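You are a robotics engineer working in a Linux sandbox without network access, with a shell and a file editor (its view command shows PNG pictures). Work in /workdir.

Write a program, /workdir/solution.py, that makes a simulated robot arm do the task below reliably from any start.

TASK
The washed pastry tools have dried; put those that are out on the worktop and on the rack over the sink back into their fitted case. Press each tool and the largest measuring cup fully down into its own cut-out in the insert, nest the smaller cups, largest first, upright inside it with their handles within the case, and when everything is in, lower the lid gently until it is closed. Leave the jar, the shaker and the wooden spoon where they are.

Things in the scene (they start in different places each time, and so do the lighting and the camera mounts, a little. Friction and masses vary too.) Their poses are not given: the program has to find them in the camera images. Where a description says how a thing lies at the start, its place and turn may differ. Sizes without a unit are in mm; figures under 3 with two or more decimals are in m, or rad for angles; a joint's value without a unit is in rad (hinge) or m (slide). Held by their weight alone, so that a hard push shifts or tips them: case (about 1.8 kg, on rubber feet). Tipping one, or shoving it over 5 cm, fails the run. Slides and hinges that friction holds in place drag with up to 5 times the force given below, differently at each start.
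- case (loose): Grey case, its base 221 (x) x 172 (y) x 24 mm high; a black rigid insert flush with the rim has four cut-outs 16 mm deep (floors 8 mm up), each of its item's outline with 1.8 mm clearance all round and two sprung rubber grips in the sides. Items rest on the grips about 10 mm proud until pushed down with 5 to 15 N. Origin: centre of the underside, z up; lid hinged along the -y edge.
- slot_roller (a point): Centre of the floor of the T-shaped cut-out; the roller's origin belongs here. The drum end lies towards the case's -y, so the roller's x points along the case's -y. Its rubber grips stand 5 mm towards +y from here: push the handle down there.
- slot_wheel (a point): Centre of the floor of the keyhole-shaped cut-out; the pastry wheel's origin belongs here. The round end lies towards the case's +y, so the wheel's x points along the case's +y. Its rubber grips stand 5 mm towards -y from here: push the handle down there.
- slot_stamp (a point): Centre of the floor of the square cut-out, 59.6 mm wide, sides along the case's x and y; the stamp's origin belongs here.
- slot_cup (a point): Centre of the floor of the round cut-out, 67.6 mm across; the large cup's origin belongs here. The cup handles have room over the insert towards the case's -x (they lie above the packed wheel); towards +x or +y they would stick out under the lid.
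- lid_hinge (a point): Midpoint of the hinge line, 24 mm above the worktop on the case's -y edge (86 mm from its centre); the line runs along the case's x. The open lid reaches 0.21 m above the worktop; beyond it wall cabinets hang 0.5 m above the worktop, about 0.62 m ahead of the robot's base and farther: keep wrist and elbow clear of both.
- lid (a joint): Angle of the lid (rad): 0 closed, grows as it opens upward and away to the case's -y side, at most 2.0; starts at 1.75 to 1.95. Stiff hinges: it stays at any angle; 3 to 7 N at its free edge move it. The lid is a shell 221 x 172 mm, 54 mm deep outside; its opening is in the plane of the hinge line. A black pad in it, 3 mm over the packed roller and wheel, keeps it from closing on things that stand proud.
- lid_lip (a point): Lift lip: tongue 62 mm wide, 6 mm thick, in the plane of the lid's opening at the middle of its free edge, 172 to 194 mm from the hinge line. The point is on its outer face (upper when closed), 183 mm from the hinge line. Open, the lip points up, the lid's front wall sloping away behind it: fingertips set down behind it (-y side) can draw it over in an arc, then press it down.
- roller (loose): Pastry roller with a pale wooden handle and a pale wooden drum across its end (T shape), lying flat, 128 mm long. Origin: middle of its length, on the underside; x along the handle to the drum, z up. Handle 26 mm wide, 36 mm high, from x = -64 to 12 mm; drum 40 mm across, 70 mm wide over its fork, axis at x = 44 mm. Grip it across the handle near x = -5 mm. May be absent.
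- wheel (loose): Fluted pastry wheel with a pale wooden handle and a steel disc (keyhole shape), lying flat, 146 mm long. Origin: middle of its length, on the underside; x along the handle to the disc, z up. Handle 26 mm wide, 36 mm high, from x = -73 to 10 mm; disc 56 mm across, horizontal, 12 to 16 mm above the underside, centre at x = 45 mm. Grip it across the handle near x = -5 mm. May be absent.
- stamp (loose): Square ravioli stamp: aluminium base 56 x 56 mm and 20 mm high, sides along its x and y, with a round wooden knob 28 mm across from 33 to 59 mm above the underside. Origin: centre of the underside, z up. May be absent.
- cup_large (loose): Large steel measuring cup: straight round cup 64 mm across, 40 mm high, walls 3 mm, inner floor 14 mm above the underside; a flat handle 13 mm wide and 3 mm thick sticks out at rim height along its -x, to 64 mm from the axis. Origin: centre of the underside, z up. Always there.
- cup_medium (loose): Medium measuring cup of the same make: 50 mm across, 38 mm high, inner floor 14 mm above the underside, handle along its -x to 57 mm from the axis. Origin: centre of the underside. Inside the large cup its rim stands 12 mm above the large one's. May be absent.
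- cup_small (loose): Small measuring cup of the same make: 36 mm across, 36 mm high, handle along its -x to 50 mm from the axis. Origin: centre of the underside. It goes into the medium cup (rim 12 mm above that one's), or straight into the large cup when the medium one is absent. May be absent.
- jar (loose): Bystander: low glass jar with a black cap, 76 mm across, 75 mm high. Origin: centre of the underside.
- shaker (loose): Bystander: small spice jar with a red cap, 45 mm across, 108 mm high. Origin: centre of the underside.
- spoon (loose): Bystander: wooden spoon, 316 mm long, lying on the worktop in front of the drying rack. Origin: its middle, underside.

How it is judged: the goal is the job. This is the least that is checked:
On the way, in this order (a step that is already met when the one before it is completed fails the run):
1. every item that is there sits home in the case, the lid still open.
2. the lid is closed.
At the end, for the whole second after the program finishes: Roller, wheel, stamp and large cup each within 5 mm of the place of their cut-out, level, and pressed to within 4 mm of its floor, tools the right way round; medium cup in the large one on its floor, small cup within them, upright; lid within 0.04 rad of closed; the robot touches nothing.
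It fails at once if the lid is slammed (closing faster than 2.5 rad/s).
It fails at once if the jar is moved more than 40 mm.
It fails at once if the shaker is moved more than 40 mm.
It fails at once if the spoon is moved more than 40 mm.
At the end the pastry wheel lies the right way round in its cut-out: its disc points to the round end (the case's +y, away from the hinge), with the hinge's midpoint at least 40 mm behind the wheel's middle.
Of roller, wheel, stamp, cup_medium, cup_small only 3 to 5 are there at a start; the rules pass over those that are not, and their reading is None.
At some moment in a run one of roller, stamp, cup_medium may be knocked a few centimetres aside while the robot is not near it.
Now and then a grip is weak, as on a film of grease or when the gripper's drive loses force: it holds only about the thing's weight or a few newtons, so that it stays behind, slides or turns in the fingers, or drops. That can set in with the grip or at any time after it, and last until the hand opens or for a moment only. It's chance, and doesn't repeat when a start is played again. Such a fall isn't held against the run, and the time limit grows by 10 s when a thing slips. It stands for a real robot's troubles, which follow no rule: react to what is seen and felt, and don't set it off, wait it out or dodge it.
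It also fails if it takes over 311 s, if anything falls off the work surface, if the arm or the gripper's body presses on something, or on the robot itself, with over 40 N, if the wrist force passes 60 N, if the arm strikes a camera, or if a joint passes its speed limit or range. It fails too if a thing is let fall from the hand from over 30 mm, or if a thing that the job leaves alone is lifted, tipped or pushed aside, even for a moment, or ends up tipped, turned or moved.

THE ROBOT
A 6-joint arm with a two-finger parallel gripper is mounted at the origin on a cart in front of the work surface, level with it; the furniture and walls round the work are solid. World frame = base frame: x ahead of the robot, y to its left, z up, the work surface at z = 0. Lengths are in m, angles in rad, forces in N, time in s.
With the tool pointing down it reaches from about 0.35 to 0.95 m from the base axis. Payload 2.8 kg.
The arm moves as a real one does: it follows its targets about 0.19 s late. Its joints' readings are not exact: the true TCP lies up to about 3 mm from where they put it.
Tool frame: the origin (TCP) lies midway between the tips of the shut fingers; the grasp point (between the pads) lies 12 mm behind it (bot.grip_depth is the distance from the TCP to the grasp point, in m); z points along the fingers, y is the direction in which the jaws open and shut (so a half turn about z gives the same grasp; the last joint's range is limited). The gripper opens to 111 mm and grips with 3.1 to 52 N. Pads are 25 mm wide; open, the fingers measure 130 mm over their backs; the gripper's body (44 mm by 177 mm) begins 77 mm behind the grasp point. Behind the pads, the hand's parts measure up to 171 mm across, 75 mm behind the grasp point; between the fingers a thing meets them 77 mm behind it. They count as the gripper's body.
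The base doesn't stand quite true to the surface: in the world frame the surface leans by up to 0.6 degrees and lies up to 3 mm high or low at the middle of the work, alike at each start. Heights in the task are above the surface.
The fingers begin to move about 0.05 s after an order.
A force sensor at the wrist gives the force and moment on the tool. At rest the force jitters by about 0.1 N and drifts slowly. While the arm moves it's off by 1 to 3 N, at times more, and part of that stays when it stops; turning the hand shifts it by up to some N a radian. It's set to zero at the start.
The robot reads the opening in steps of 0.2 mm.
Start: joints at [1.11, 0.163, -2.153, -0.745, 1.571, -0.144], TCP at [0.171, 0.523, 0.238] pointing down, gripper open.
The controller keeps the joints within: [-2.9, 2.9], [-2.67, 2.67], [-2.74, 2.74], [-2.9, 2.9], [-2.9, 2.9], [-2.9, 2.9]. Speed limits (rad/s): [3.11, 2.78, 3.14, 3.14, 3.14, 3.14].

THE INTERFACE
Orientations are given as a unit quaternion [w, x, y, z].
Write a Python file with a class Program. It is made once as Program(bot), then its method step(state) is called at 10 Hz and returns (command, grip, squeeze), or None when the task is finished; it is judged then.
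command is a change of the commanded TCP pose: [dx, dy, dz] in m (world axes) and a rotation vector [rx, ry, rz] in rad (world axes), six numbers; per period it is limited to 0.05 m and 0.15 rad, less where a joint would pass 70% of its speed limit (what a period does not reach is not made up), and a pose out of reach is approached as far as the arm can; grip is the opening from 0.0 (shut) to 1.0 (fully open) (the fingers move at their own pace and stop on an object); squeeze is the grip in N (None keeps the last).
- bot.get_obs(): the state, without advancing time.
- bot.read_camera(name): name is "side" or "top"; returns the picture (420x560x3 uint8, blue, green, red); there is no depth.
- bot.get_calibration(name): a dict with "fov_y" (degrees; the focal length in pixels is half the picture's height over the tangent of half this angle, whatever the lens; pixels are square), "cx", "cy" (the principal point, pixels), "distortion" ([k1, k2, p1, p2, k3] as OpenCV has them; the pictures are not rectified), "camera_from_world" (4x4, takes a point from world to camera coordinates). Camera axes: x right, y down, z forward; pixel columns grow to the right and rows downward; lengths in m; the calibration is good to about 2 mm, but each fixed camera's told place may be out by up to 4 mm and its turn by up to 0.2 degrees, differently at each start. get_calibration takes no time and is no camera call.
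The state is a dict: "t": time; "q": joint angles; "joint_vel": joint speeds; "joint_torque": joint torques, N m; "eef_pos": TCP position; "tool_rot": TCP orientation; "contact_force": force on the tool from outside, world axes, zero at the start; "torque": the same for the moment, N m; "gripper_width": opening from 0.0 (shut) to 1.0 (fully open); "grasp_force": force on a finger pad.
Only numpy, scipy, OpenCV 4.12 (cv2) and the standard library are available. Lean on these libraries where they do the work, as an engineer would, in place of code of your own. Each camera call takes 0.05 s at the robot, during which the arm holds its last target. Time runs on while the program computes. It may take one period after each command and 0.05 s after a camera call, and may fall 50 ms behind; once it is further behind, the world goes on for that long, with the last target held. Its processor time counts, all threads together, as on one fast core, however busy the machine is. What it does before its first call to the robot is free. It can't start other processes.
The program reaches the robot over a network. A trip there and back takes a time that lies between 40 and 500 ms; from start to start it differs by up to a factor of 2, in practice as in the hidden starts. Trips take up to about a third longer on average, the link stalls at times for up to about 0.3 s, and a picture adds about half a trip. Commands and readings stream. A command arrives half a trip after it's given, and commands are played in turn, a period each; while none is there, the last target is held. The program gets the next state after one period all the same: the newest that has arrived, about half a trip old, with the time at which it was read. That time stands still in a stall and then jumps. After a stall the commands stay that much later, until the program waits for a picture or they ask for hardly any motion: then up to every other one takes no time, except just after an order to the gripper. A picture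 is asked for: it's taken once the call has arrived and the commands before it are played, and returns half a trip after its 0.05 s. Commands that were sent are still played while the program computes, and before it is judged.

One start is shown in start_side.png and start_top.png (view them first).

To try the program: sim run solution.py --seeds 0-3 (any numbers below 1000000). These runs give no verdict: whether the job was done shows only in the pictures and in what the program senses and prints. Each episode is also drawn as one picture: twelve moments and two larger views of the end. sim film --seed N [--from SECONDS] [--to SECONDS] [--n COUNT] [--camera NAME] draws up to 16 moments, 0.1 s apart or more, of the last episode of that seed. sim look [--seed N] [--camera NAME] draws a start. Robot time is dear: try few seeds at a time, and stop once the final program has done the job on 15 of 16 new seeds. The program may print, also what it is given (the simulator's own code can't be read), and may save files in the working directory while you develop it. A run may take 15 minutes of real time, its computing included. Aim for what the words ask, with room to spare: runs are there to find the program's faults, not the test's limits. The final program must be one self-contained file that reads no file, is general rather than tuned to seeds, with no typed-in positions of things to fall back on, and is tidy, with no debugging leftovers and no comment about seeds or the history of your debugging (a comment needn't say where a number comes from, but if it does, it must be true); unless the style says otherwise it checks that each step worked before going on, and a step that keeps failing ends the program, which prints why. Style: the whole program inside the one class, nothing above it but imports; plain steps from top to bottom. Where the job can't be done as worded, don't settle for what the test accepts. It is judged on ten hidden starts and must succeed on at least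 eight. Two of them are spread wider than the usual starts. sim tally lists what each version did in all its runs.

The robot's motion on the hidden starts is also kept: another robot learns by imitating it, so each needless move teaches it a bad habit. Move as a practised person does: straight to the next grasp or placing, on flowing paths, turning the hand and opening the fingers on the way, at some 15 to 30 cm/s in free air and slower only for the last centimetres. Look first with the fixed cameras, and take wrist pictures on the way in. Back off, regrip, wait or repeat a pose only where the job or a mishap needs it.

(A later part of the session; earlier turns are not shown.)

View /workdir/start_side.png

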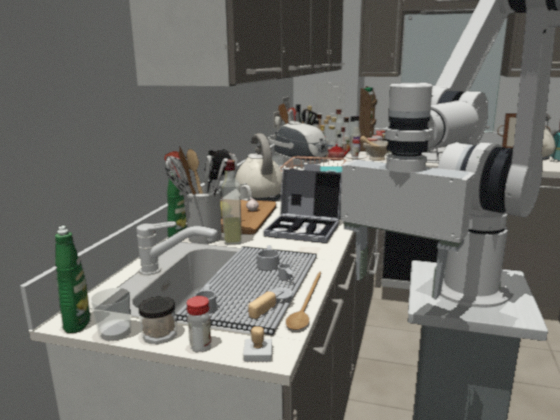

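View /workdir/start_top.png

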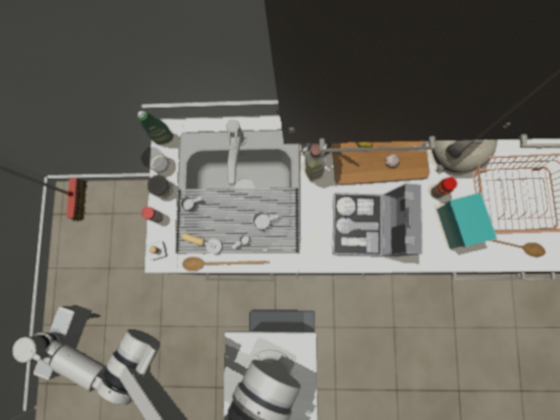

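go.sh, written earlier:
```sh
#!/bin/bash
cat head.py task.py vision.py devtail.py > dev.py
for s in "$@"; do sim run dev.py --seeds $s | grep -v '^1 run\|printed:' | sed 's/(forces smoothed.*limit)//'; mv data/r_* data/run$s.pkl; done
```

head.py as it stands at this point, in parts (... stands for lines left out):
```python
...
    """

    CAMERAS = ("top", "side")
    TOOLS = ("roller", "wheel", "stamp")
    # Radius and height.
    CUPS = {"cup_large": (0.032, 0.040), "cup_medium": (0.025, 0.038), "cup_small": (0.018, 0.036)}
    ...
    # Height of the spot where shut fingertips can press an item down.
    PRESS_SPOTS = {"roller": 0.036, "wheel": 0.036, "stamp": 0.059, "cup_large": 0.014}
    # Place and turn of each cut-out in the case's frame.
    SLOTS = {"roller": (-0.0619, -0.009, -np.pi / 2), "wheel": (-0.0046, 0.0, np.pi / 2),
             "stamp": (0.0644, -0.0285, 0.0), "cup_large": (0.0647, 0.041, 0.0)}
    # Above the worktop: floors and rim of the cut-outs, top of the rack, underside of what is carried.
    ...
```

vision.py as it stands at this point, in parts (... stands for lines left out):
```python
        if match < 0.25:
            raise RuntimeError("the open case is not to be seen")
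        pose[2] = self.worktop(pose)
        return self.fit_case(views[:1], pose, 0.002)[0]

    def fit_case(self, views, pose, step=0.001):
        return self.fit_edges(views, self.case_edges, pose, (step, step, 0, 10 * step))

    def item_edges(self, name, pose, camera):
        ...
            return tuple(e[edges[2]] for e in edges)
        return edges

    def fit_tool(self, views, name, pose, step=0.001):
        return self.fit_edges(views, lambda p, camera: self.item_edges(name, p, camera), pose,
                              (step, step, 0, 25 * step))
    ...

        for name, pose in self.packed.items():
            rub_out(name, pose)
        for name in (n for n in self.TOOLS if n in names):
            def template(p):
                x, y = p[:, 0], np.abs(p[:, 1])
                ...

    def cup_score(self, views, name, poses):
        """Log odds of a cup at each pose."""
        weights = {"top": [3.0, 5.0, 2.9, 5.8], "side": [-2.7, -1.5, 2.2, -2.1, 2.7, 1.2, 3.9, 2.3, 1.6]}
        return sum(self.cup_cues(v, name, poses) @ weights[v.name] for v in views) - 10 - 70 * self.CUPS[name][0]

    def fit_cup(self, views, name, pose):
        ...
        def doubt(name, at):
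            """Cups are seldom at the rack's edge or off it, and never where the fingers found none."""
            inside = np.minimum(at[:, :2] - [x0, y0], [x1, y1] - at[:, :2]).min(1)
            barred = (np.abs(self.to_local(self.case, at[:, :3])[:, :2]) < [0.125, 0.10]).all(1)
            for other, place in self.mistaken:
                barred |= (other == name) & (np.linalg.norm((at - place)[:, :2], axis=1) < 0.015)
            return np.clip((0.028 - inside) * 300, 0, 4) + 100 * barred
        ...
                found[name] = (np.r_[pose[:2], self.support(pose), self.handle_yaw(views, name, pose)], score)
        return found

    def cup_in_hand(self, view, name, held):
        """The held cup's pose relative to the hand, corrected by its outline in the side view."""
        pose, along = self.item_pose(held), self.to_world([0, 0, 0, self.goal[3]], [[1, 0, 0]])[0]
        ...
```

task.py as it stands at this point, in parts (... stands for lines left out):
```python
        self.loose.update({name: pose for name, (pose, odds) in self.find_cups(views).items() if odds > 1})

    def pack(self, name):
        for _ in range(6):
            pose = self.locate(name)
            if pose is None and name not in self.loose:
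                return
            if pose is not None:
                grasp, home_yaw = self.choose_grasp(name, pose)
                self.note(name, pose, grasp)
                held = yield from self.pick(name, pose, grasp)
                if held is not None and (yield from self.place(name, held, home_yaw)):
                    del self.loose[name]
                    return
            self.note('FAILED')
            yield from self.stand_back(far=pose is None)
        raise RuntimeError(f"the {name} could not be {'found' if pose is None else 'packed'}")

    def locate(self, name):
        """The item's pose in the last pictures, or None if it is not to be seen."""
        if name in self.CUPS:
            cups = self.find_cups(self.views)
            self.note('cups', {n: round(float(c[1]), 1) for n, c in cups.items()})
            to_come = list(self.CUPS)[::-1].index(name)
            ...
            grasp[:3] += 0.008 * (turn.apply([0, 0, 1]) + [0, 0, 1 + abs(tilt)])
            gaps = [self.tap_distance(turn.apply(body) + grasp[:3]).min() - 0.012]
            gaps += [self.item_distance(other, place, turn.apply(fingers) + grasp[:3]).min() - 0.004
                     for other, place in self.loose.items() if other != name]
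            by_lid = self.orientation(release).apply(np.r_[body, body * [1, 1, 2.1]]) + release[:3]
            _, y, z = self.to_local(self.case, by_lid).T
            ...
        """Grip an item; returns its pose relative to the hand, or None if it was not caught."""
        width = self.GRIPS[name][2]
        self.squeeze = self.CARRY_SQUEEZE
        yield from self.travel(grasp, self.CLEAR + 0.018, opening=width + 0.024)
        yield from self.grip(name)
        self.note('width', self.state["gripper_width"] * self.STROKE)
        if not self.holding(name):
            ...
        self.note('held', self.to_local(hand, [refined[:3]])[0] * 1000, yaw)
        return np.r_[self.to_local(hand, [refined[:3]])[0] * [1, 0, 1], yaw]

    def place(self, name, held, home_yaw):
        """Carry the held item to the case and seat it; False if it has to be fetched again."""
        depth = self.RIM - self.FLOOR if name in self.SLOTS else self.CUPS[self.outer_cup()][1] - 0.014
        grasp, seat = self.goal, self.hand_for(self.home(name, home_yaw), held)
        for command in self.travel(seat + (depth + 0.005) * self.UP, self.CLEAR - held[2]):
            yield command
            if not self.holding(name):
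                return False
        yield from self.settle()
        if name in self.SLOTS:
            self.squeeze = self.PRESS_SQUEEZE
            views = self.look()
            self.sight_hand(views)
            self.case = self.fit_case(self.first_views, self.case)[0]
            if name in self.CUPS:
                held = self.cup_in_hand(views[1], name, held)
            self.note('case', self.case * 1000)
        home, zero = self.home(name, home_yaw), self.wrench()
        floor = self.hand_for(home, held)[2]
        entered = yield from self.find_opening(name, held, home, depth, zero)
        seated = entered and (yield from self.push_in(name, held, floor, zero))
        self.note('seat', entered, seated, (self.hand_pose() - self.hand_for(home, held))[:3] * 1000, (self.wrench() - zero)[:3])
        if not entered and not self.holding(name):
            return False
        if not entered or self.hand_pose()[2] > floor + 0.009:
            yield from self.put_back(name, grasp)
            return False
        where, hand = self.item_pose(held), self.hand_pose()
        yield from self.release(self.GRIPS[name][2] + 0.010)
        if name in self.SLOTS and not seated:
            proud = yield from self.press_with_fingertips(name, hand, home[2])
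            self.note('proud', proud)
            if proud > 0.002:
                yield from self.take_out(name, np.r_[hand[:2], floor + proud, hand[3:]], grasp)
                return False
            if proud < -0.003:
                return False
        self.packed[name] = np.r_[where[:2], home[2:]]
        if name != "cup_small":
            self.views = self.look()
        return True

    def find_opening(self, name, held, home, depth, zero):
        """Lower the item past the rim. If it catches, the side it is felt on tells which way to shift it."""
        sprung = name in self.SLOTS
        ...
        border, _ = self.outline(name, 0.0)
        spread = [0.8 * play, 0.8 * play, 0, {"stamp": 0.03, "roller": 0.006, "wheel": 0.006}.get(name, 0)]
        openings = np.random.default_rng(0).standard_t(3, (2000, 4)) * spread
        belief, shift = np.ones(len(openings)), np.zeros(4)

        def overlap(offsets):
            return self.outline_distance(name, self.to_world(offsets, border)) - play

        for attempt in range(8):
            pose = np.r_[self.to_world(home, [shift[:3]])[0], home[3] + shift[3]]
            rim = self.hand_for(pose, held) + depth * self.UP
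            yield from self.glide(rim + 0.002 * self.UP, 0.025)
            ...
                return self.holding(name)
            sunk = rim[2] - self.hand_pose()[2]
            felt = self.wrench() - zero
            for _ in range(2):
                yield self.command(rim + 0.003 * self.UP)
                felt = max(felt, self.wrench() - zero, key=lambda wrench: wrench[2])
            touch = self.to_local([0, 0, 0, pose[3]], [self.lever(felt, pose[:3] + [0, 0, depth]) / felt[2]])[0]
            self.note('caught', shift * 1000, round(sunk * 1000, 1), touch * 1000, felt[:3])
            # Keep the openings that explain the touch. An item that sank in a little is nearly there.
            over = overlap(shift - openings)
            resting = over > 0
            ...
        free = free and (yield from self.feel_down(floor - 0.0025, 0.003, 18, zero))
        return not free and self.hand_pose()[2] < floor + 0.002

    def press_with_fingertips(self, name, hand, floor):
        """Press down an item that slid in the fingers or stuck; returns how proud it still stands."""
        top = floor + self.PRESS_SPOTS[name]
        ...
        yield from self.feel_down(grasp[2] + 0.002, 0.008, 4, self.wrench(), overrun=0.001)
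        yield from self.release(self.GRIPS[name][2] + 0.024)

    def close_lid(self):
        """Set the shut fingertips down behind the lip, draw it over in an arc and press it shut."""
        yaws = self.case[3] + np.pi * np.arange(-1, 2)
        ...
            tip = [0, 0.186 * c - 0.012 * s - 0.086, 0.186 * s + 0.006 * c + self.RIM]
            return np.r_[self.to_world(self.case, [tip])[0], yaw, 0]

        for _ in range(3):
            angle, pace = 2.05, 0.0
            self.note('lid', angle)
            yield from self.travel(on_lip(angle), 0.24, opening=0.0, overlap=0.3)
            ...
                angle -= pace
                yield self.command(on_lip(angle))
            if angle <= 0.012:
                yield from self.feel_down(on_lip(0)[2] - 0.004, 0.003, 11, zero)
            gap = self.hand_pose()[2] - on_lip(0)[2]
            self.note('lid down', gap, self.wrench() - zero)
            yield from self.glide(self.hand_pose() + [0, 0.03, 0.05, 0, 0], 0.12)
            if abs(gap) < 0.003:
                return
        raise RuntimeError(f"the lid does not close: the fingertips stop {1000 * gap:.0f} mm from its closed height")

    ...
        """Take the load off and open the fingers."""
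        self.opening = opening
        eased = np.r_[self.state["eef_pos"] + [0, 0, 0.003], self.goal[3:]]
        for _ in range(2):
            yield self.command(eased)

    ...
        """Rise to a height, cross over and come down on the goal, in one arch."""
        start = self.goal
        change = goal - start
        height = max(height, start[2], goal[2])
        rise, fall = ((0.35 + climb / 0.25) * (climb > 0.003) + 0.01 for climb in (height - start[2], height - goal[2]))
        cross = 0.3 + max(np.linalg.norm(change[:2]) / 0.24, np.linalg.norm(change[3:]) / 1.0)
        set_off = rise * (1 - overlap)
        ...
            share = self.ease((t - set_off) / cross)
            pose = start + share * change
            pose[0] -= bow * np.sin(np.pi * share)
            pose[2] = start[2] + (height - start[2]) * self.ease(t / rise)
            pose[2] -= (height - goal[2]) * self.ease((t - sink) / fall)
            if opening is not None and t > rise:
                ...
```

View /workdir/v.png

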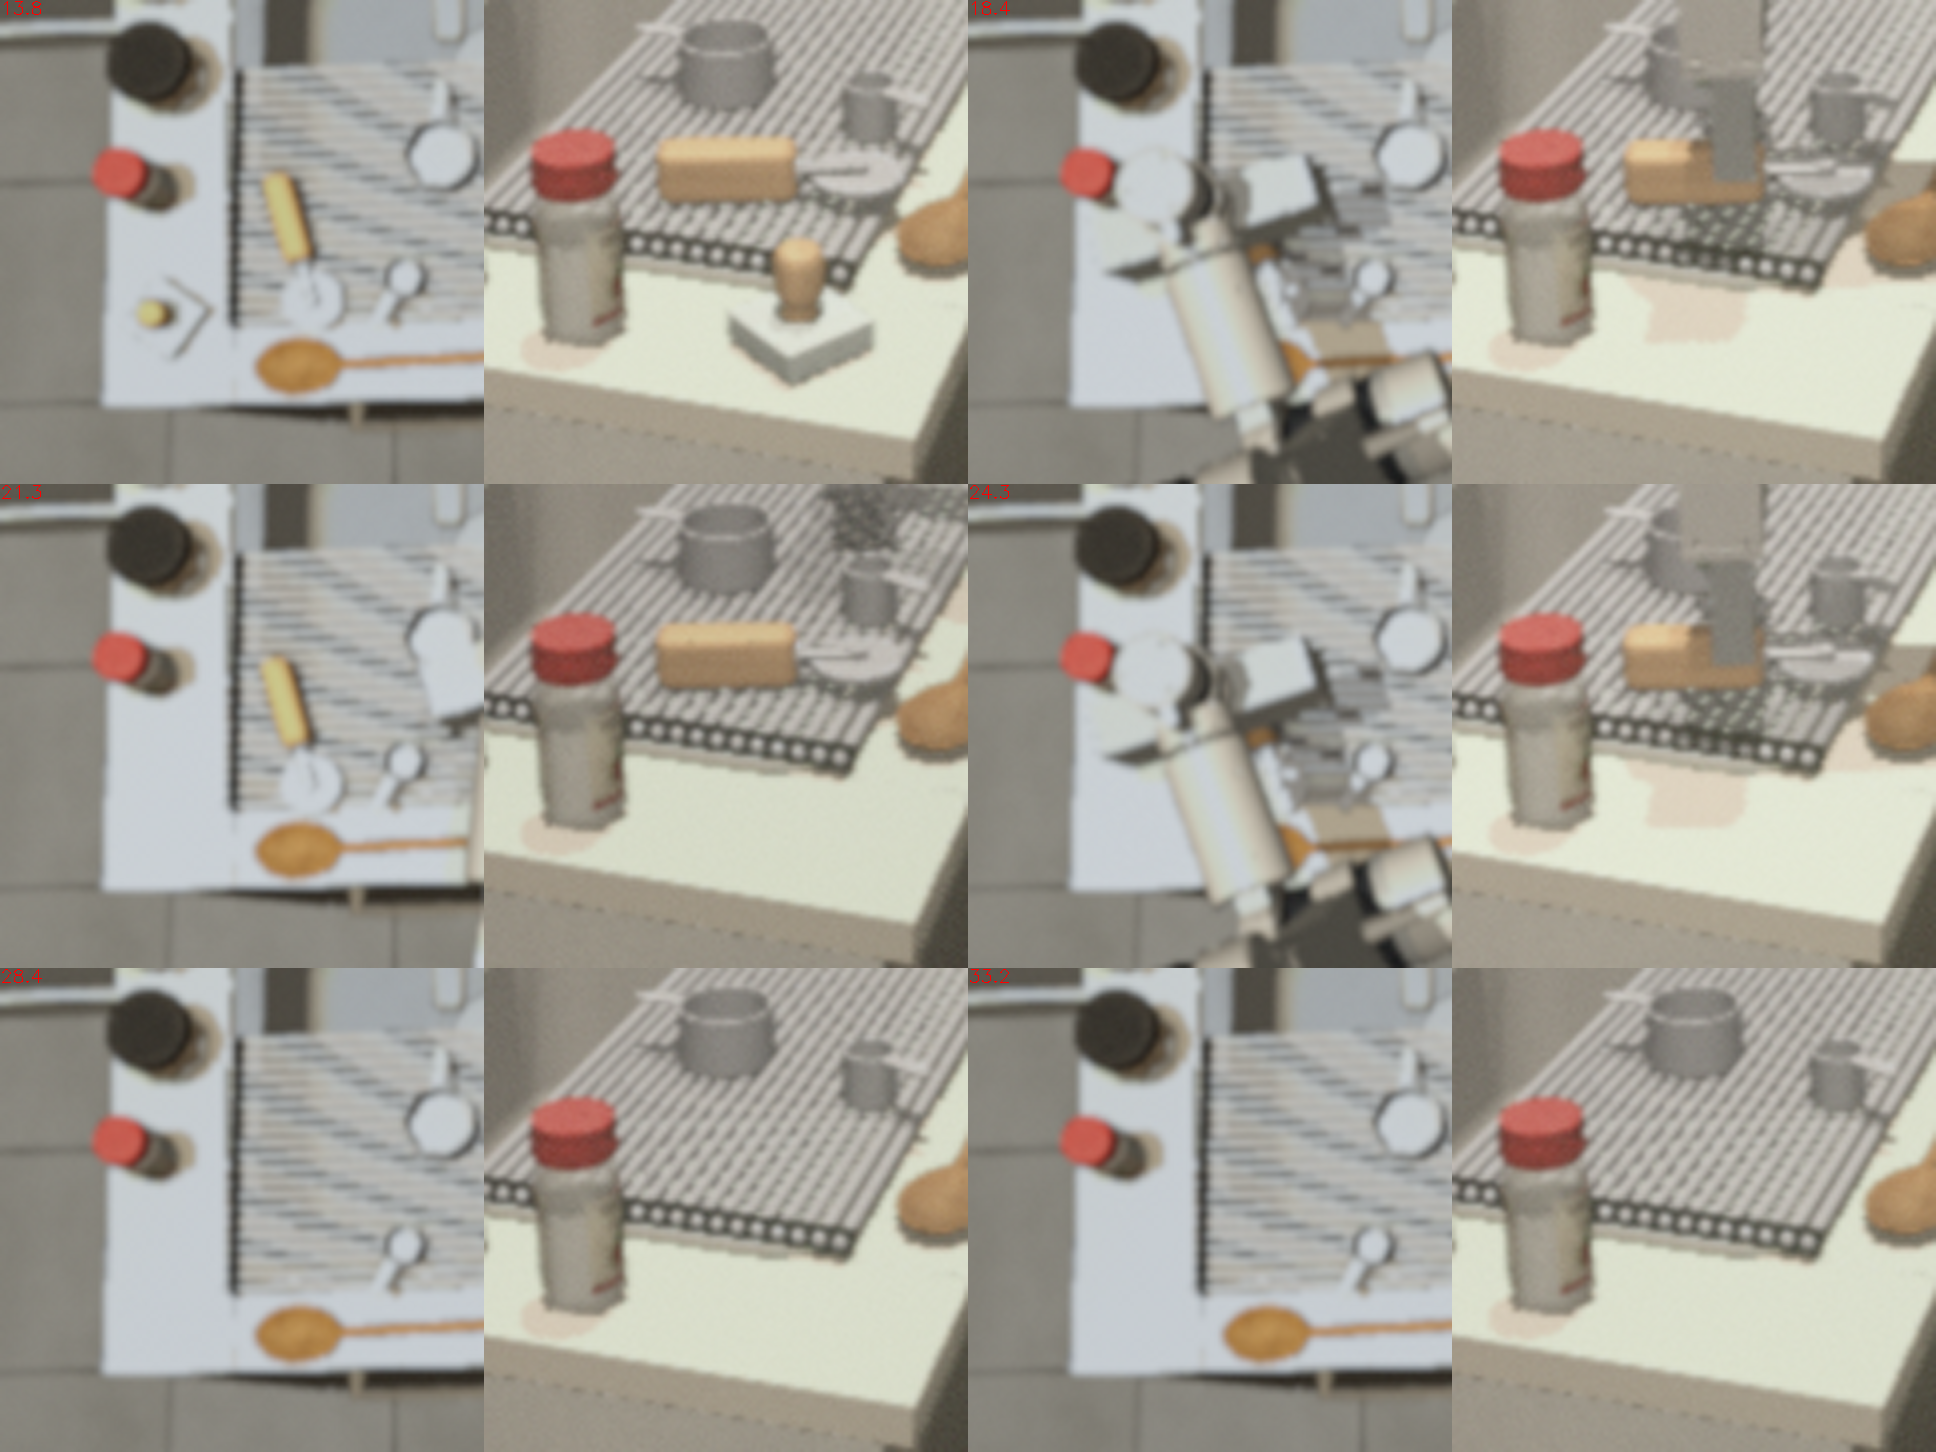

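```bash
cd /workdir; sim film --seed 8 --from 13.8 --to 18.4 --n 16 --camera side; cp $(ls -t pics/* | head -1) v.png; sim tally | tail -4
```

View /workdir/v.png

View /workdir/pics/film_55_8.png

```text
picture: /workdir/pics/part_0_8.png
version 10, dev.py: 2 runs, on seeds 1-2; peak wrist force 35 N, highest fall 0 mm, largest shift of a thing to be left alone 0 mm
version 11, dev.py: 6 runs, on seeds 3-8; peak wrist force 42 N, highest fall 0 mm, largest shift of a thing to be left alone 0 mm
version 12, dev.py: 4 runs, on seeds 6-9; peak wrist force 35 N, highest fall 850 mm, largest shift of a thing to be left alone 0 mm
The program as it stands hasn't run.
```

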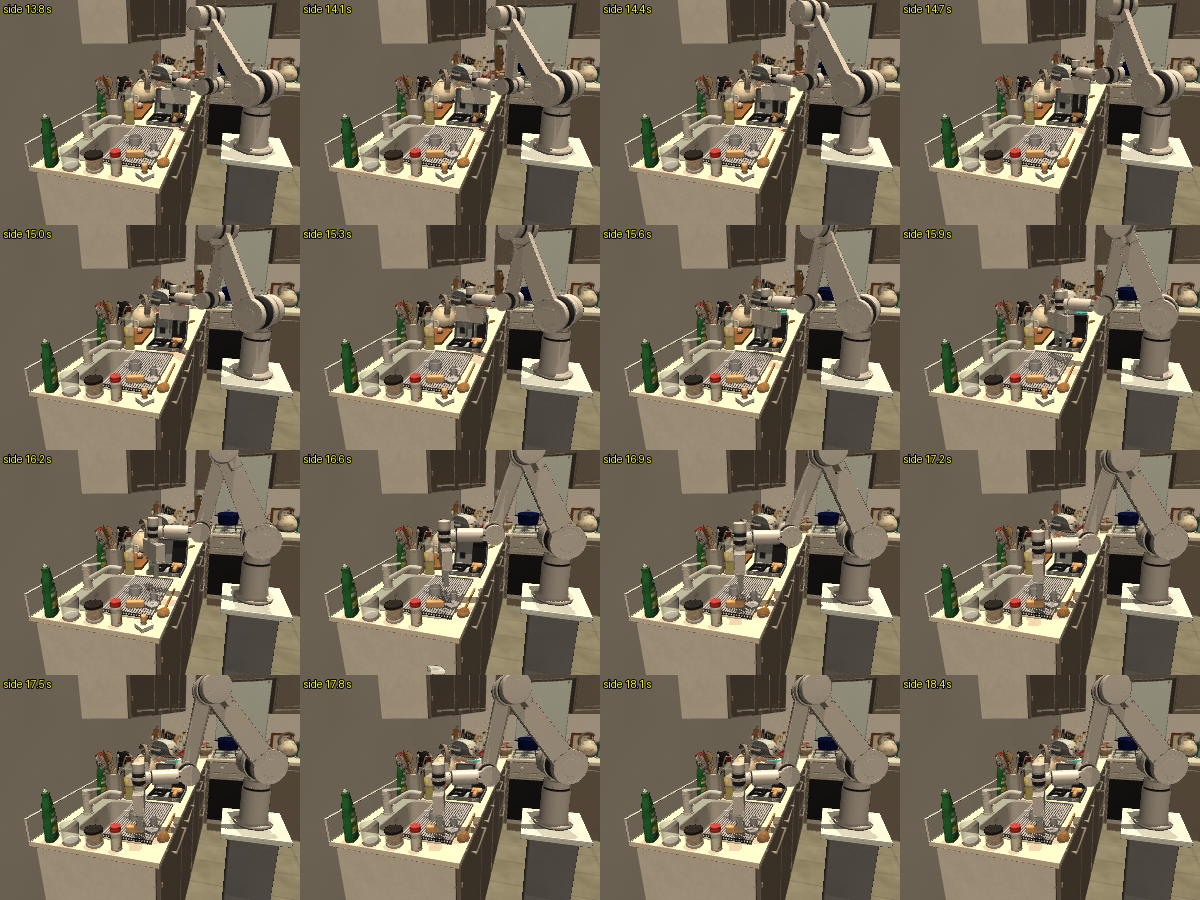

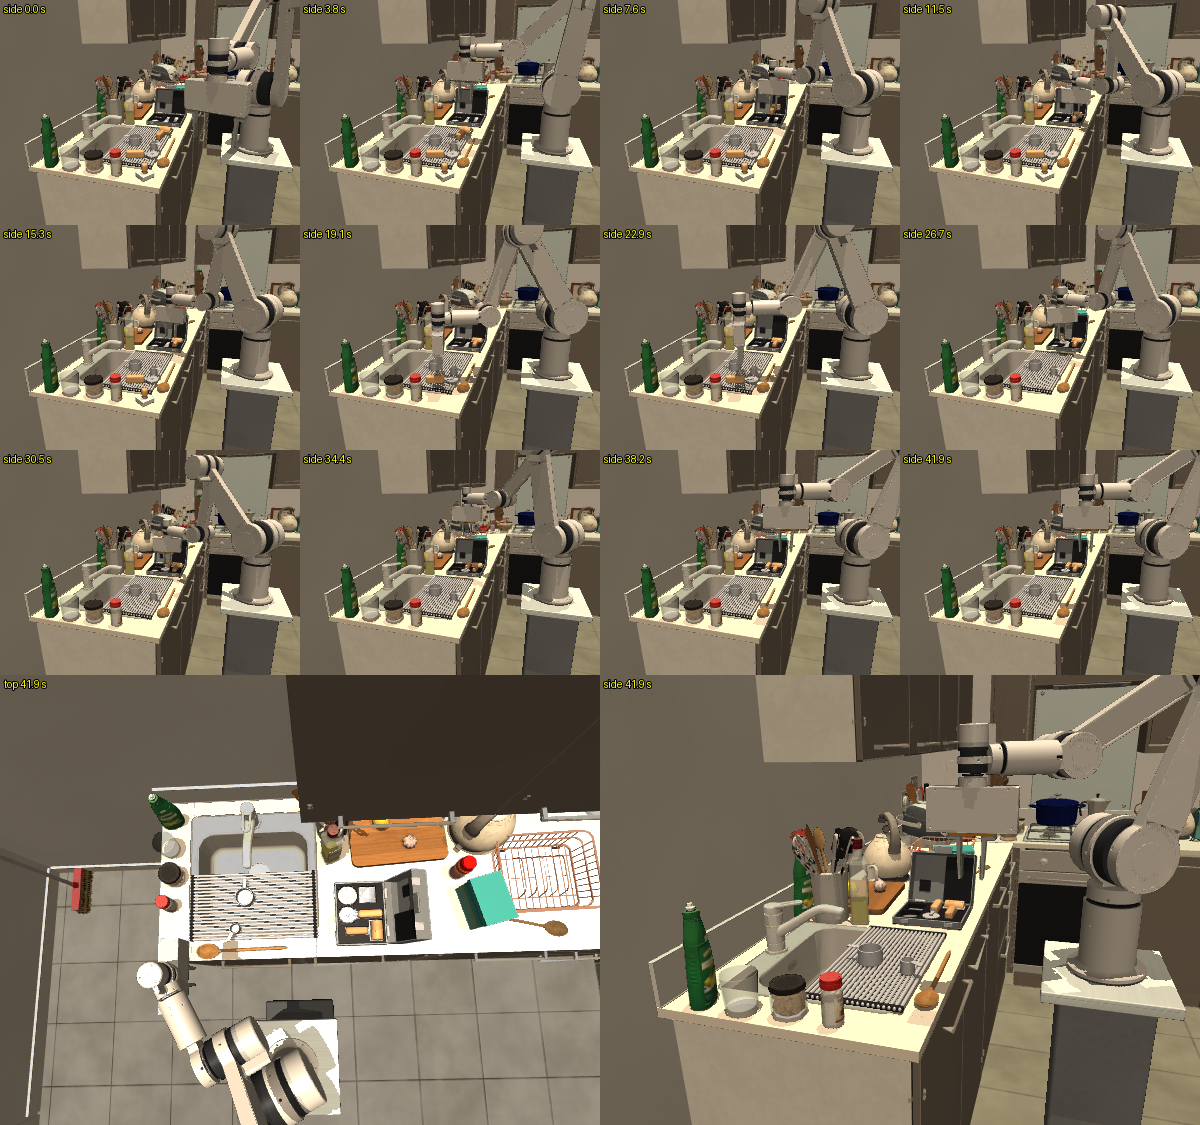

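```bash
cd /workdir; python3 - <<'E'
def edit(f,*pairs):
    s=open(f).read()
    for a,b in pairs:
        assert s.count(a)==1,(a,s.count(a))
        s=s.replace(a,b)
    open(f,'w').write(s)
open('ed.py','w').write('''def edit(f,*pairs):
    s=open(f).read()
    for a,b in pairs:
        assert s.count(a)==1,(a,s.count(a))
        s=s.replace(a,b)
    open(f,'w').write(s)
''')
edit('head.py',('("roller", "wheel", "stamp")','("stamp", "roller", "wheel")'),("-0.0619, -0.009,","-0.0619, -0.0094,"),("-0.0285","-0.0281"))
edit('vision.py',("pose, 0.002)[0]\n\n    def fit_case(self, views, pose, step=0.001):\n        return self.fit_edges(views, self.case_edges, pose, (step, step, 0, 10 * step))",
"pose)\n\n    def fit_case(self, views, pose):\n        for step in (0.002, 0.0005):\n            pose, _ = self.fit_edges(views, self.case_edges, pose, (step, step, 0, 10 * step), rounds=3)\n        return pose"),
("def fit_tool(self, views, name, pose, step=0.001)","def fit_tool(self, views, name, pose, step=0.0015)"),
("for n in self.TOOLS if n in names):",'for n in ("roller", "wheel", "stamp") if n in names):     # largest first'),
('"top": [3.0, 5.0, 2.9, 5.8], "side": [-2.7, -1.5, 2.2, -2.1, 2.7, 1.2, 3.9, 2.3, 1.6]','"top": [2.7, 5.2, 3.1, 5.7], "side": [-2.4, -1.5, 2.4, -2.4, 2.8, 1.1, 3.6, 2.3, 1.5]'),("- 10 - 70 *","- 10 - 80 *"),
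('''            barred = (np.abs(self.to_local(self.case, at[:, :3])[:, :2]) < [0.125, 0.10]).all(1)
''','''            x, y, _ = self.to_local(self.case, at[:, :3]).T
            barred = (np.abs(x) < 0.125) & (np.abs(y) < 0.10)
            if name in self.loose:          # it may have dropped on the case; only the round cut-outs deceive
                barred &= np.minimum(np.hypot(x - 0.065, y - 0.041), np.hypot(x + 0.005, y - 0.045)) < 0.012
'''),
('''    def cup_in_hand(''','''    def still_there(self, name, pose):
        """Whether a new side picture shows the item where the last one did."""
        views = self.views[1], self.prepare("side", self.bot.read_camera("side"))
        if name in self.CUPS:
            before, now = (self.cup_score([view], name, pose[None])[0] for view in views)
            self.note('still', now - before)
            return now > before - 6
        wood = np.vstack([(part.points + part.points.mean(0)) / 2 for part in self.models[name] if part.look == "wood"])
        before, now = (self.seen_at(view, view.wood, self.to_world(pose, wood)).mean() for view in views)
        self.note('still', now, before)
        return now > 0.7 * before

    def cup_in_hand('''))
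s=open('task.py').read()
a=s.index("    def place(");b=s.index("    def find_opening")
s=s[:a]+'''    def place(self, name, held, home_yaw):
        """Carry the held item to the case and seat it; False if it has to be fetched again."""
        depth = self.RIM - self.FLOOR if name in self.SLOTS else self.CUPS[self.outer_cup()][1] - 0.014
        grasp, seat = self.goal, self.hand_for(self.home(name, home_yaw), held)
        for command in self.travel(seat + (depth + 0.005) * self.UP, self.CLEAR - held[2]):
            yield command
            if not self.holding(name):
                break
        yield from self.settle()
        if np.linalg.norm((self.goal - seat)[:2]) > 0.002:
            return False
        if name in self.SLOTS and self.holding(name):
            self.squeeze = self.PRESS_SQUEEZE
            views = self.look()
            self.sight_hand(views)
            self.case = self.fit_case(self.first_views, self.case)
            if name in self.CUPS:
                held = self.cup_in_hand(views[1], name, held)
            self.note('case', self.case * 1000)
        home, zero = self.home(name, home_yaw), self.wrench()
        seat = self.hand_for(home, held)
        entered = yield from self.find_opening(name, held, home, depth, zero)
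        seated = entered and (yield from self.push_in(name, held, seat[2], zero))
        self.note('seat', entered, seated, (self.hand_pose() - seat)[:3] * 1000, (self.wrench() - zero)[:3])
        if entered and self.hand_pose()[2] < seat[2] + 0.009:
            home[:2], seat[:2] = self.item_pose(held)[:2], self.hand_pose()[:2]
        elif self.holding(name) and (yield from self.put_back(name, grasp)):
            return False
        yield from self.release(self.GRIPS[name][2] + 0.010)
        if not seated and not (yield from self.make_sure(name, seat, home[2], grasp)):
            return False
        self.packed[name] = home
        if name != "cup_small":
            self.views = self.look()
        return True

'''+s[b:]
a=s.index("    def press_with_fingertips");b=s.index("    def close_lid")
s=s[:a]+'''    def make_sure(self, name, seat, floor, grasp):
        """After a slip over its place: feel whether the item is home, and take it out again if it is jammed."""
        proud = 0.0
        if name in self.SLOTS:
            proud = yield from self.press_with_fingertips(name, seat, floor)
            self.note('proud', proud)
            if proud < 0.002:
                return proud > -0.003
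        self.opening = self.GRIPS[name][2] + 0.016
        yield from self.settle(least=5)
        yield from self.glide(seat + (proud + 0.020) * self.UP, 0.06)
        yield from self.feel_down(seat[2] + proud + 0.002, 0.008, 4, self.wrench(), overrun=0.001)
        yield from self.grip(name)
        there = self.holding(name)
        if there and name in self.SLOTS:
            yield from self.put_back(name, grasp)
        yield from self.release(self.GRIPS[name][2] + 0.016)
        return there and name not in self.SLOTS

    def press_with_fingertips(self, name, seat, floor):
        """Press an item down with the shut fingers; returns how proud it still stands."""
        top = floor + self.PRESS_SPOTS[name]
        above = np.r_[seat[:2], max(top, floor + 0.040) + 0.024, seat[3], 0]
        yield from self.glide(above, 0.12)
        yield from self.settle()
        self.opening = 0.0
        yield from self.settle(least=5)
        zero = self.wrench()
        yield from self.glide(np.r_[seat[:2], top + 0.019, seat[3], 0], 0.06)
        if (yield from self.feel_down(top + 0.003, 0.006, 22, zero, overrun=0.001)):
            yield from self.feel_down(top - 0.004, 0.002, 17, zero)
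        proud = self.hand_pose()[2] - top
        yield from self.glide(above, 0.12)
        return proud

    def put_back(self, name, grasp):
        """Set the held item down where it was picked up; False if it stays behind in the case."""
        yield from self.glide(self.goal + 0.025 * self.UP, 0.04)
        yield from self.settle()
        if not self.holding(name):
            return False
        self.squeeze = self.CARRY_SQUEEZE
        yield from self.travel(grasp + 0.018 * self.UP, self.CLEAR + self.GRIPS[name][1] + 0.012)
        yield from self.settle()
        yield from self.feel_down(grasp[2] + 0.002, 0.008, 4, self.wrench(), overrun=0.001)
        yield from self.release(self.GRIPS[name][2] + 0.024)
        return True

'''+s[b:]
open('task.py','w').write(s)
edit('task.py',
('''        for _ in range(6):
            pose = self.locate(name)
            if pose is None and name not in self.loose:
                return
            if pose is not None:
                grasp, home_yaw = self.choose_grasp(name, pose)
                self.note(name, pose, grasp)
                held = yield from self.pick(name, pose, grasp)
                if held is not None and (yield from self.place(name, held, home_yaw)):
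                    del self.loose[name]
                    return
            self.note('FAILED')
            yield from self.stand_back(far=pose is None)
        raise RuntimeError(f"the {name} could not be {'found' if pose is None else 'packed'}")
''','''        for _ in range(6):
            pose = self.locate(name)
            if name not in self.loose:
                return
            if pose is None:
                yield from self.stand_back(far=True)
                pose = self.locate(name)
            if pose is None:
                raise RuntimeError(f"the {name} is no longer to be seen")
            grasp, home_yaw = self.choose_grasp(name, pose)
            self.note(name, pose, grasp)
            held = yield from self.pick(name, pose, grasp)
            if held is not None and (yield from self.place(name, held, home_yaw)):
                del self.loose[name]
                return
            self.note('FAILED')
            yield from self.stand_back(far=name not in self.loose)
        raise RuntimeError(f"the {name} could not be packed in six tries")
'''),
('''        yield from self.travel(grasp, self.CLEAR + 0.018, opening=width + 0.024)
''','''        may_be_knocked = name in ("roller", "stamp", "cup_medium")
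        for command in self.travel(grasp, self.CLEAR + 0.018, opening=width + 0.024):
            yield command
            if may_be_knocked and np.linalg.norm((self.goal - grasp)[:2]) < 0.015:
                may_be_knocked = False
                if not self.still_there(name, pose):
                    return None
'''),
("np.ones(len(openings)), np.zeros(4)","np.ones(len(openings)), np.zeros(4), 0"),("belief, shift = ","belief, shift, central = "),
('''        for attempt in range(8):
''','''        for attempt in range(7):
            if not self.holding(name):
                return False
'''),
('''            # Keep the openings''','''            central += np.linalg.norm(touch) < 0.012
            if central == 2:                # it hangs low in the fingers and already rests on the rubber grips
                return True
            # Keep the openings'''),
("for other, place in self.loose.items() if other != name]","for other, place in {**self.loose, **self.packed}.items() if other != name]"),
("for _ in range(3):\n            angle","for _ in range(2):\n            angle"),("0.003, 11, zero","0.003, 10, zero"),
("0.05, 0, 0], 0.12)\n","0.05, 0, 0], 0.12)\n            yield from self.settle()\n"),
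('''        height = max(height, start[2], goal[2])
''','''        excess = max(0, start[2] - max(height, goal[2], 0.12))
        height = max(height, start[2] - excess, goal[2])
'''),
("start[2] + (height - start[2]) * self.ease(t / rise)","start[2] + max(0, height - start[2]) * self.ease(t / rise) - excess * share"),
)
E
./go.sh 10 11 12 13 14 20 23 25 | grep -v 'width\|held\| case \|lid 2\|drawn'
```

```text
seed 10: ran (98.12 s, 4.17 s of it while the program computed)
  peaks : {'wrist_N': 29.54, 'joint_speed': 0.57}
    0.3 stamp [ 0.44   0.411 -0.002  0.327] [0.44  0.411 0.032 1.897 0.   ]
    2.8 still 0.8494257 0.81644297
    5.8 FAILED
    8.3 stamp [ 0.442  0.411 -0.002  0.318] [0.442 0.411 0.032 1.889 0.   ]
    9.7 still 0.89565563 0.8712114
    18.7 caught [0. 0. 0. 0.] 3.6 [ 31.051 -15.952   0.   ] [-2.331  2.215  8.277]
    23.1 seat True True [-1.235  0.167 -0.172] [-2.137  7.712 23.418]
    23.6 MOVED roller [ 0.049 -0.009  0.     0.173]
    23.6 roller [0.506 0.018 0.014 4.874] [0.506 0.023 0.034 1.733 0.   ]
    25.9 still 0.7859857 0.89871264
    35.8 seat True True [ 1.224 -0.385 -0.594] [-5.463  6.187 23.595]
    36.4 wheel [0.577 0.198 0.015 5.642] [ 0.572  0.202  0.035 -0.642  0.   ]
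    49.5 seat True True [ 0.996 -0.193 -0.212] [-9.034  7.971 22.239]
    50.0 cups {'cup_small': 7.0, 'cup_large': 5.2, 'cup_medium': -5.3}
    50.0 cup_large [ 0.607  0.269  0.015 -2.142] [0.607 0.269 0.037 1.    0.   ]
    56.4 FAILED
    59.0 cups {'cup_large': 4.6, 'cup_small': 0.8, 'cup_medium': -1.8}
    59.0 cup_large [ 0.606  0.269  0.015 -1.842] [ 0.606  0.269  0.037 -1.842  0.   ]
    68.3 slide [1.125]
    70.4 caught [0. 0. 0. 0.] 4.0 [-28.223  40.403   0.   ] [ 1.249 -1.502  7.603]
    75.4 seat True True [ 1.857 -2.909 -0.227] [-6.595  6.325 21.587]
    75.9 cups {'cup_small': 7.6, 'cup_medium': -5.1}
    75.9 cups {'cup_small': 7.6, 'cup_medium': -5.1}
    75.9 cup_small [0.61  0.082 0.015 0.908] [0.61  0.082 0.042 0.908 0.   ]
    86.8 seat True True [ 0.235  0.22  -0.283] [-1.406  0.787  6.416]
    95.7 lid down -0.00012853724175324044 [-9.423  6.635 15.848  1.495  2.204 -0.024]
    Packed stamp, roller, wheel, cup_large, cup_small; the lid is closed.
seed 11: ran (98.57 s, 2.82 s of it while the program computed)
  peaks : {'wrist_N': 28.2, 'joint_speed': 0.53}
    0.2 stamp [ 0.487  0.41  -0.002  0.978] [0.487 0.41  0.032 0.978 0.   ]
    2.7 still 0.9796556 0.9900177
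    14.3 seat True False [ 3.263 -0.042 -2.564] [-6.206  2.374  4.778]
    20.1 proud 0.002131919245919142
    32.5 FAILED
    35.0 MOVED stamp [0.035 0.008 0.    0.052]
    35.0 stamp [ 0.522  0.418 -0.001  1.031] [0.522 0.418 0.033 1.031 0.   ]
    36.5 still 0.98208016 0.9840387
    46.8 seat True True [ 0.604  0.381 -0.268] [-0.674  7.084 20.641]
    47.3 roller [0.568 0.055 0.014 3.956] [0.571 0.059 0.034 0.815 0.   ]
    49.5 still 0.93578875 0.9371431
    56.4 caught [0. 0. 0. 0.] 3.7 [-28.862  -9.708   0.   ] [-1.592  0.323  8.22 ]
    61.1 seat True True [ 2.358  0.004 -0.506] [-5.99   8.58  28.052]
    61.5 cups {'cup_large': 5.1, 'cup_small': 2.8, 'cup_medium': -4.8}
    61.5 cup_large [ 0.603 -0.045  0.014 -2.642] [ 0.603 -0.045  0.036  0.75   0.   ]
    70.7 slide [1.375]
    75.2 seat True True [ 1.29  -0.711 -0.127] [-7.137  7.505 25.08 ]
    75.6 cups {'cup_small': 2.9, 'cup_medium': -4.8}
    75.6 cups {'cup_small': 2.9, 'cup_medium': -4.8}
    75.6 cup_small [ 0.55   0.15   0.014 -2.992] [ 0.55   0.15   0.041 -2.492  0.   ]
    87.3 seat True True [-0.031  0.552 -0.212] [-0.97  -0.228  5.495]
    96.2 lid down 2.2158186331788093e-05 [-10.785   6.181  16.691   1.502   2.257  -0.002]
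    Packed stamp, roller, cup_large, cup_small; the lid is closed.
seed 12: ran (120.45 s, 3.25 s of it while the program computed)
  peaks : {'wrist_N': 32.21, 'joint_speed': 0.53}
    0.2 stamp [ 0.446  0.389 -0.002  0.581] [0.446 0.389 0.032 0.581 0.   ]
    2.7 still 0.99994534 0.99983466
    13.1 seat True False [ 0.359 -1.754  2.85 ] [-3.674 -1.242 19.73 ]
    18.0 proud 0.0065541797310405825
    29.5 FAILED
    32.2 stamp [ 0.444  0.391 -0.002  0.571] [0.444 0.391 0.032 0.571 0.   ]
    33.6 still 1.0000238 1.0002601
    44.2 seat True True [ 0.27   0.273 -0.017] [ 0.179  8.57  20.523]
    44.6 MOVED roller [0.072 0.01  0.    0.117]
    44.6 roller [0.563 0.244 0.015 5.276] [0.56  0.248 0.035 2.135 0.   ]
    47.5 still 0.98754317 0.98723185
    58.0 seat True True [ 1.392 -0.245 -0.417] [-4.973  6.652 25.182]
    58.5 wheel [0.463 0.092 0.014 3.572] [0.468 0.094 0.034 0.431 0.   ]
    70.6 seat True True [ 0.853 -0.313 -0.095] [-9.722  8.031 23.046]
    71.2 cups {'cup_medium': 8.1, 'cup_small': 7.9, 'cup_large': 7.5}
    71.2 cup_large [0.509 0.029 0.014 1.408] [ 0.509  0.029  0.036 -1.483  0.   ]
    78.2 slide [2.5]
    82.7 seat True True [1.513 0.091 0.057] [-7.875  2.649 21.288]
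    83.2 cups {'cup_medium': 8.2, 'cup_small': 7.9}
    83.2 cup_medium [0.624 0.257 0.015 2.908] [0.624 0.257 0.043 0.017 0.   ]
    87.2 still -2.9514805792185514
    96.4 seat True True [-0.053  0.415 -0.192] [0.039 0.755 2.906]
    96.9 cups {'cup_small': 7.5}
    96.9 cup_small [ 0.581  0.074  0.015 -1.442] [ 0.581  0.074  0.042 -1.692  0.   ]
    104.8 caught [0. 0. 0. 0.] 5.0 [ 62.216 -21.389   0.   ] [-0.478  0.509  2.416]
    109.0 seat True True [-2.885  3.301 -0.154] [-0.931  0.447  5.672]
    118.0 lid down 1.2237172891164938e-05 [-9.596  6.012 18.206  1.013  2.131 -0.029]
    Packed stamp, roller, wheel, cup_large, cup_medium, cup_small; the lid is closed.
seed 13: ran (86.25 s, 3.02 s of it while the program computed)
  peaks : {'wrist_N': 29.16, 'joint_speed': 0.36}
    0.2 stamp [ 0.47   0.387 -0.002  1.02 ] [0.47  0.387 0.032 1.02  0.   ]
    2.8 still 0.9999674 0.9999277
    13.8 seat True True [ 0.853  0.041 -0.055] [-4.173  2.507 21.789]
    14.3 roller [0.538 0.03  0.014 1.312] [0.537 0.025 0.034 1.312 0.   ]
    16.5 still 0.98522055 0.9850201
    27.7 seat True True [ 1.031 -0.586 -0.272] [-2.591  6.581 21.654]
    28.1 wheel [0.576 0.29  0.015 0.652] [0.571 0.286 0.035 0.652 0.   ]
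    41.3 seat True True [ 1.171 -0.367  0.051] [-11.264   6.65   23.234]
    41.9 cups {'cup_large': 10.0, 'cup_medium': 8.7, 'cup_small': 7.1}
    41.9 cup_large [0.575 0.178 0.015 1.058] [0.575 0.178 0.037 1.558 0.   ]
    49.8 slide [-1.5]
    54.2 seat True True [ 0.658 -0.475 -0.217] [-8.562  2.892 20.831]
    54.6 cups {'cup_medium': 8.8, 'cup_small': 6.7}
    54.6 cup_medium [ 0.597 -0.044  0.014 -0.192] [ 0.597 -0.044  0.042 -0.192  0.   ]
    56.5 still -2.3755916502963226
    63.5 seat True True [ 0.521  0.209 -0.191] [-1.671  1.027  7.846]
    63.9 cups {'cup_small': 6.9}
    63.9 cup_small [ 0.469  0.155  0.014 -0.692] [ 0.469  0.155  0.041 -0.692  0.   ]
    74.8 seat True True [ 0.571  0.204 -0.089] [-1.013  1.006  7.73 ]
    83.8 lid down -0.00011168160387051151 [-12.776   8.588  15.917   1.505   2.561   0.003]
    Packed stamp, roller, wheel, cup_large, cup_medium, cup_small; the lid is closed.
seed 14: ran (70.43 s, 2.78 s of it while the program computed)
  peaks : {'wrist_N': 29.5, 'joint_speed': 0.52}
    0.3 stamp [ 0.477  0.41  -0.002  0.207] [0.477 0.41  0.032 1.778 0.   ]
    2.7 still 1.0000373 1.0000379
    11.4 caught [0. 0. 0. 0.] 0.9 [ 23.908 -21.709   0.   ] [-2.326  1.575  6.853]
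    14.0 caught [-5.107 -0.854 -0.    28.133] 3.5 [-28.937  14.479   0.   ] [-0.644 -0.642  8.676]
    19.3 seat True True [-1.919 -0.12  -0.302] [-4.108  4.519 22.225]
    19.8 roller [0.541 0.17  0.014 3.43 ] [0.546 0.172 0.034 0.288 0.   ]
    22.7 still 0.98877 0.9877365
    33.2 seat True True [-0.395 -0.284 -0.771] [-6.462  9.027 24.363]
    33.8 cups {'cup_large': 6.9, 'cup_small': 6.3, 'cup_medium': -4.9}
    33.8 cup_large [ 0.542  0.29   0.015 -0.392] [ 0.542  0.29   0.037 -0.392  0.   ]
    43.4 slide [0.5]
    47.6 seat True True [ 0.919  0.275 -0.302] [-3.034  6.195 23.809]
    48.1 cups {'cup_small': 6.3, 'cup_medium': -5.1}
    48.1 cups {'cup_small': 6.3, 'cup_medium': -5.1}
    48.1 cup_small [0.556 0.093 0.014 1.108] [0.556 0.093 0.041 1.108 0.   ]
    58.9 seat True True [ 0.08   0.35  -0.272] [-0.469  0.435  6.504]
    67.9 lid down -0.000370938857150286 [-7.126  4.163 19.537  0.716  1.443  0.003]
    Packed stamp, roller, cup_large, cup_small; the lid is closed.
seed 20: ran (87.31 s, 3.12 s of it while the program computed)
  peaks : {'wrist_N': 29.83, 'joint_speed': 0.56}
    0.3 stamp [ 0.413  0.396 -0.002  0.77 ] [0.413 0.396 0.032 0.77  0.   ]
    2.5 still 1.0006489 1.0003661
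    11.7 caught [0. 0. 0. 0.] 3.0 [ -2.965 -27.518   0.   ] [-1.693  0.793  8.84 ]
    16.6 seat True True [-1.828  0.697  0.02 ] [-2.159  7.67  21.853]
    17.1 cups {'cup_medium': -0.1, 'cup_small': -1.0, 'cup_large': -3.2}
    17.1 cup_large [ 0.513 -0.005  0.014 -2.542] [ 0.513 -0.005  0.036  0.6    0.   ]
    22.5 FAILED
    24.8 cups {'cup_large': 3.1, 'cup_small': -0.7, 'cup_medium': -1.9}
    24.8 cup_large [0.511 0.    0.014 2.408] [ 0.511  0.     0.036 -0.733  0.   ]
    32.7 slide [2.75]
    37.5 seat True True [ 0.698  0.186 -0.14 ] [-13.448   2.038  22.317]
    38.2 cups {'cup_small': -1.2, 'cup_medium': -2.2}
    38.2 cup_medium [ 0.579 -0.007  0.014  0.458] [ 0.579 -0.007  0.042 -2.683  0.   ]
    40.1 still 0.5693472626912808
    42.2 FAILED
    45.9 cups {'cup_medium': 0.8, 'cup_small': -0.9}
    45.9 cup_medium [ 0.517  0.099  0.014 -1.642] [ 0.517  0.099  0.042 -1.642  0.   ]
    47.5 still -0.03505234610461283
    53.3 caught [0. 0. 0. 0.] 1.7 [ 35.65  -18.597   0.   ] [-3.596 -0.184  7.377]
    55.5 caught [-3.2    2.575 -0.     0.   ] 4.8 [19.361 18.14   0.   ] [-5.108 -0.283 12.313]
    59.3 seat True True [-6.292 -0.373  0.026] [-1.043  1.209  6.184]
    59.8 cups {'cup_small': -0.1}
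    59.8 cup_small [ 0.563  0.164  0.015 -2.142] [ 0.563  0.164  0.042 -2.392  0.   ]
    69.4 caught [0. 0. 0. 0.] 5.4 [ -9.356 -25.213   0.   ] [1.267 0.191 5.018]
    71.5 caught [-1.113  4.402 -0.     0.   ] 2.3 [-8.64  -8.599  0.   ] [ 1.893 -1.927  7.501]
    76.2 seat True True [ 5.164  2.955 -0.19 ] [-0.766  1.382  7.824]
    84.9 lid down -0.0001382320361957741 [-10.304   5.141  14.73    1.019   2.009  -0.024]
    Packed stamp, cup_large, cup_medium, cup_small; the lid is closed.
seed 23: ran (96.38 s, 3.76 s of it while the program computed)
  peaks : {'wrist_N': 29.1, 'joint_speed': 0.61}
    0.3 roller [0.536 0.174 0.014 2.263] [ 0.539  0.171  0.034 -0.878  0.   ]
    3.5 still 1.0 1.0
    14.2 seat True True [ 0.711 -0.11  -0.538] [-6.614 11.179 24.235]
    14.8 wheel [0.55  0.001 0.014 6.065] [ 0.545  0.002  0.034 -0.218  0.   ]
    26.5 seat True True [ 0.599 -0.534  0.138] [-11.654   6.421  22.322]
    27.0 cups {'cup_large': 2.9, 'cup_medium': 1.6, 'cup_small': -3.6}
    27.0 cup_large [ 0.611  0.254  0.015 -2.692] [0.611 0.254 0.037 0.45  0.   ]
    33.3 FAILED
    35.8 cups {'cup_large': 2.3, 'cup_medium': -3.2, 'cup_small': -3.3}
    35.8 cup_large [ 0.613  0.254  0.015 -2.992] [0.613 0.254 0.037 0.15  0.   ]
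    44.7 slide [2.]
    49.6 seat True True [ 0.913 -0.989 -0.416] [-8.643  6.438 22.764]
    50.2 cups {'cup_medium': 0.4, 'cup_small': -3.6}
    50.2 MOVED cup_medium [-0.036 -0.057 -0.    -0.4  ]
    50.2 cup_medium [ 0.579 -0.014  0.014 -1.592] [ 0.579 -0.014  0.042 -1.592  0.   ]
    52.6 still 0.8056097684920598
    54.3 FAILED
    57.9 cups {'cup_medium': -0.9, 'cup_small': -4.2}
    57.9 cup_medium [ 0.604 -0.009  0.015  1.608] [ 0.604 -0.009  0.043 -1.533  0.   ]
    60.1 still 0.02510507269040474
    66.5 seat True False [ 1.25  -0.99  18.931] [ 3.434 -2.527  8.122]
    73.2 FAILED
    75.8 cups {'cup_medium': -1.2, 'cup_small': -3.9}
    75.8 MOVED cup_medium [ 0.009 -0.021  0.    -2.4  ]
    75.8 cup_medium [ 0.614 -0.029  0.015 -0.792] [ 0.614 -0.029  0.043 -0.792  0.   ]
    77.2 still 1.8192782267811367
    84.5 seat True True [0.464 0.179 0.785] [0.802 0.349 3.867]
    85.0 cups {'cup_small': -3.6}
    94.0 lid down -0.00013704703830055842 [-12.448   8.668  18.31    1.772   2.499   0.014]
    Packed roller, wheel, cup_large, cup_medium; the lid is closed.
seed 25: ran (63.98 s, 2.3 s of it while the program computed)
  peaks : {'wrist_N': 38.51, 'joint_speed': 0.59}
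    0.2 stamp [ 0.465  0.42  -0.002  0.076] [0.465 0.42  0.032 1.647 0.   ]
    2.5 still 0.9999859 0.9999941
    13.7 seat True True [ 0.701  0.072 -0.172] [-4.391  5.366 23.944]
    14.2 wheel [0.547 0.166 0.014 5.637] [ 0.542  0.17   0.034 -0.647  0.   ]
    26.7 seat True True [ 1.251 -0.178 -0.229] [-6.365  8.831 23.897]
    27.2 cups {'cup_large': 4.7, 'cup_medium': 3.8, 'cup_small': -5.6}
    27.2 cup_large [0.504 0.081 0.014 1.158] [0.504 0.081 0.036 1.158 0.   ]
    34.5 slide [0.375]
    39.4 seat True True [ 0.904 -0.615 -0.096] [-12.986   7.086  24.963]
    40.0 cups {'cup_medium': 5.1, 'cup_small': -4.2}
    40.0 cup_medium [ 0.569  0.017  0.014 -2.642] [0.569 0.017 0.042 0.5   0.   ]
    42.0 still -0.26989751401779216
    51.9 seat True True [ 0.122  0.449 -0.204] [-0.953  0.724  7.413]
    52.5 cups {'cup_small': -4.2}
    61.4 lid down -0.00011446320822306941 [-13.888  10.236  17.965   1.997   2.596   0.016]
    Packed stamp, wheel, cup_large, cup_medium; the lid is closed.
```

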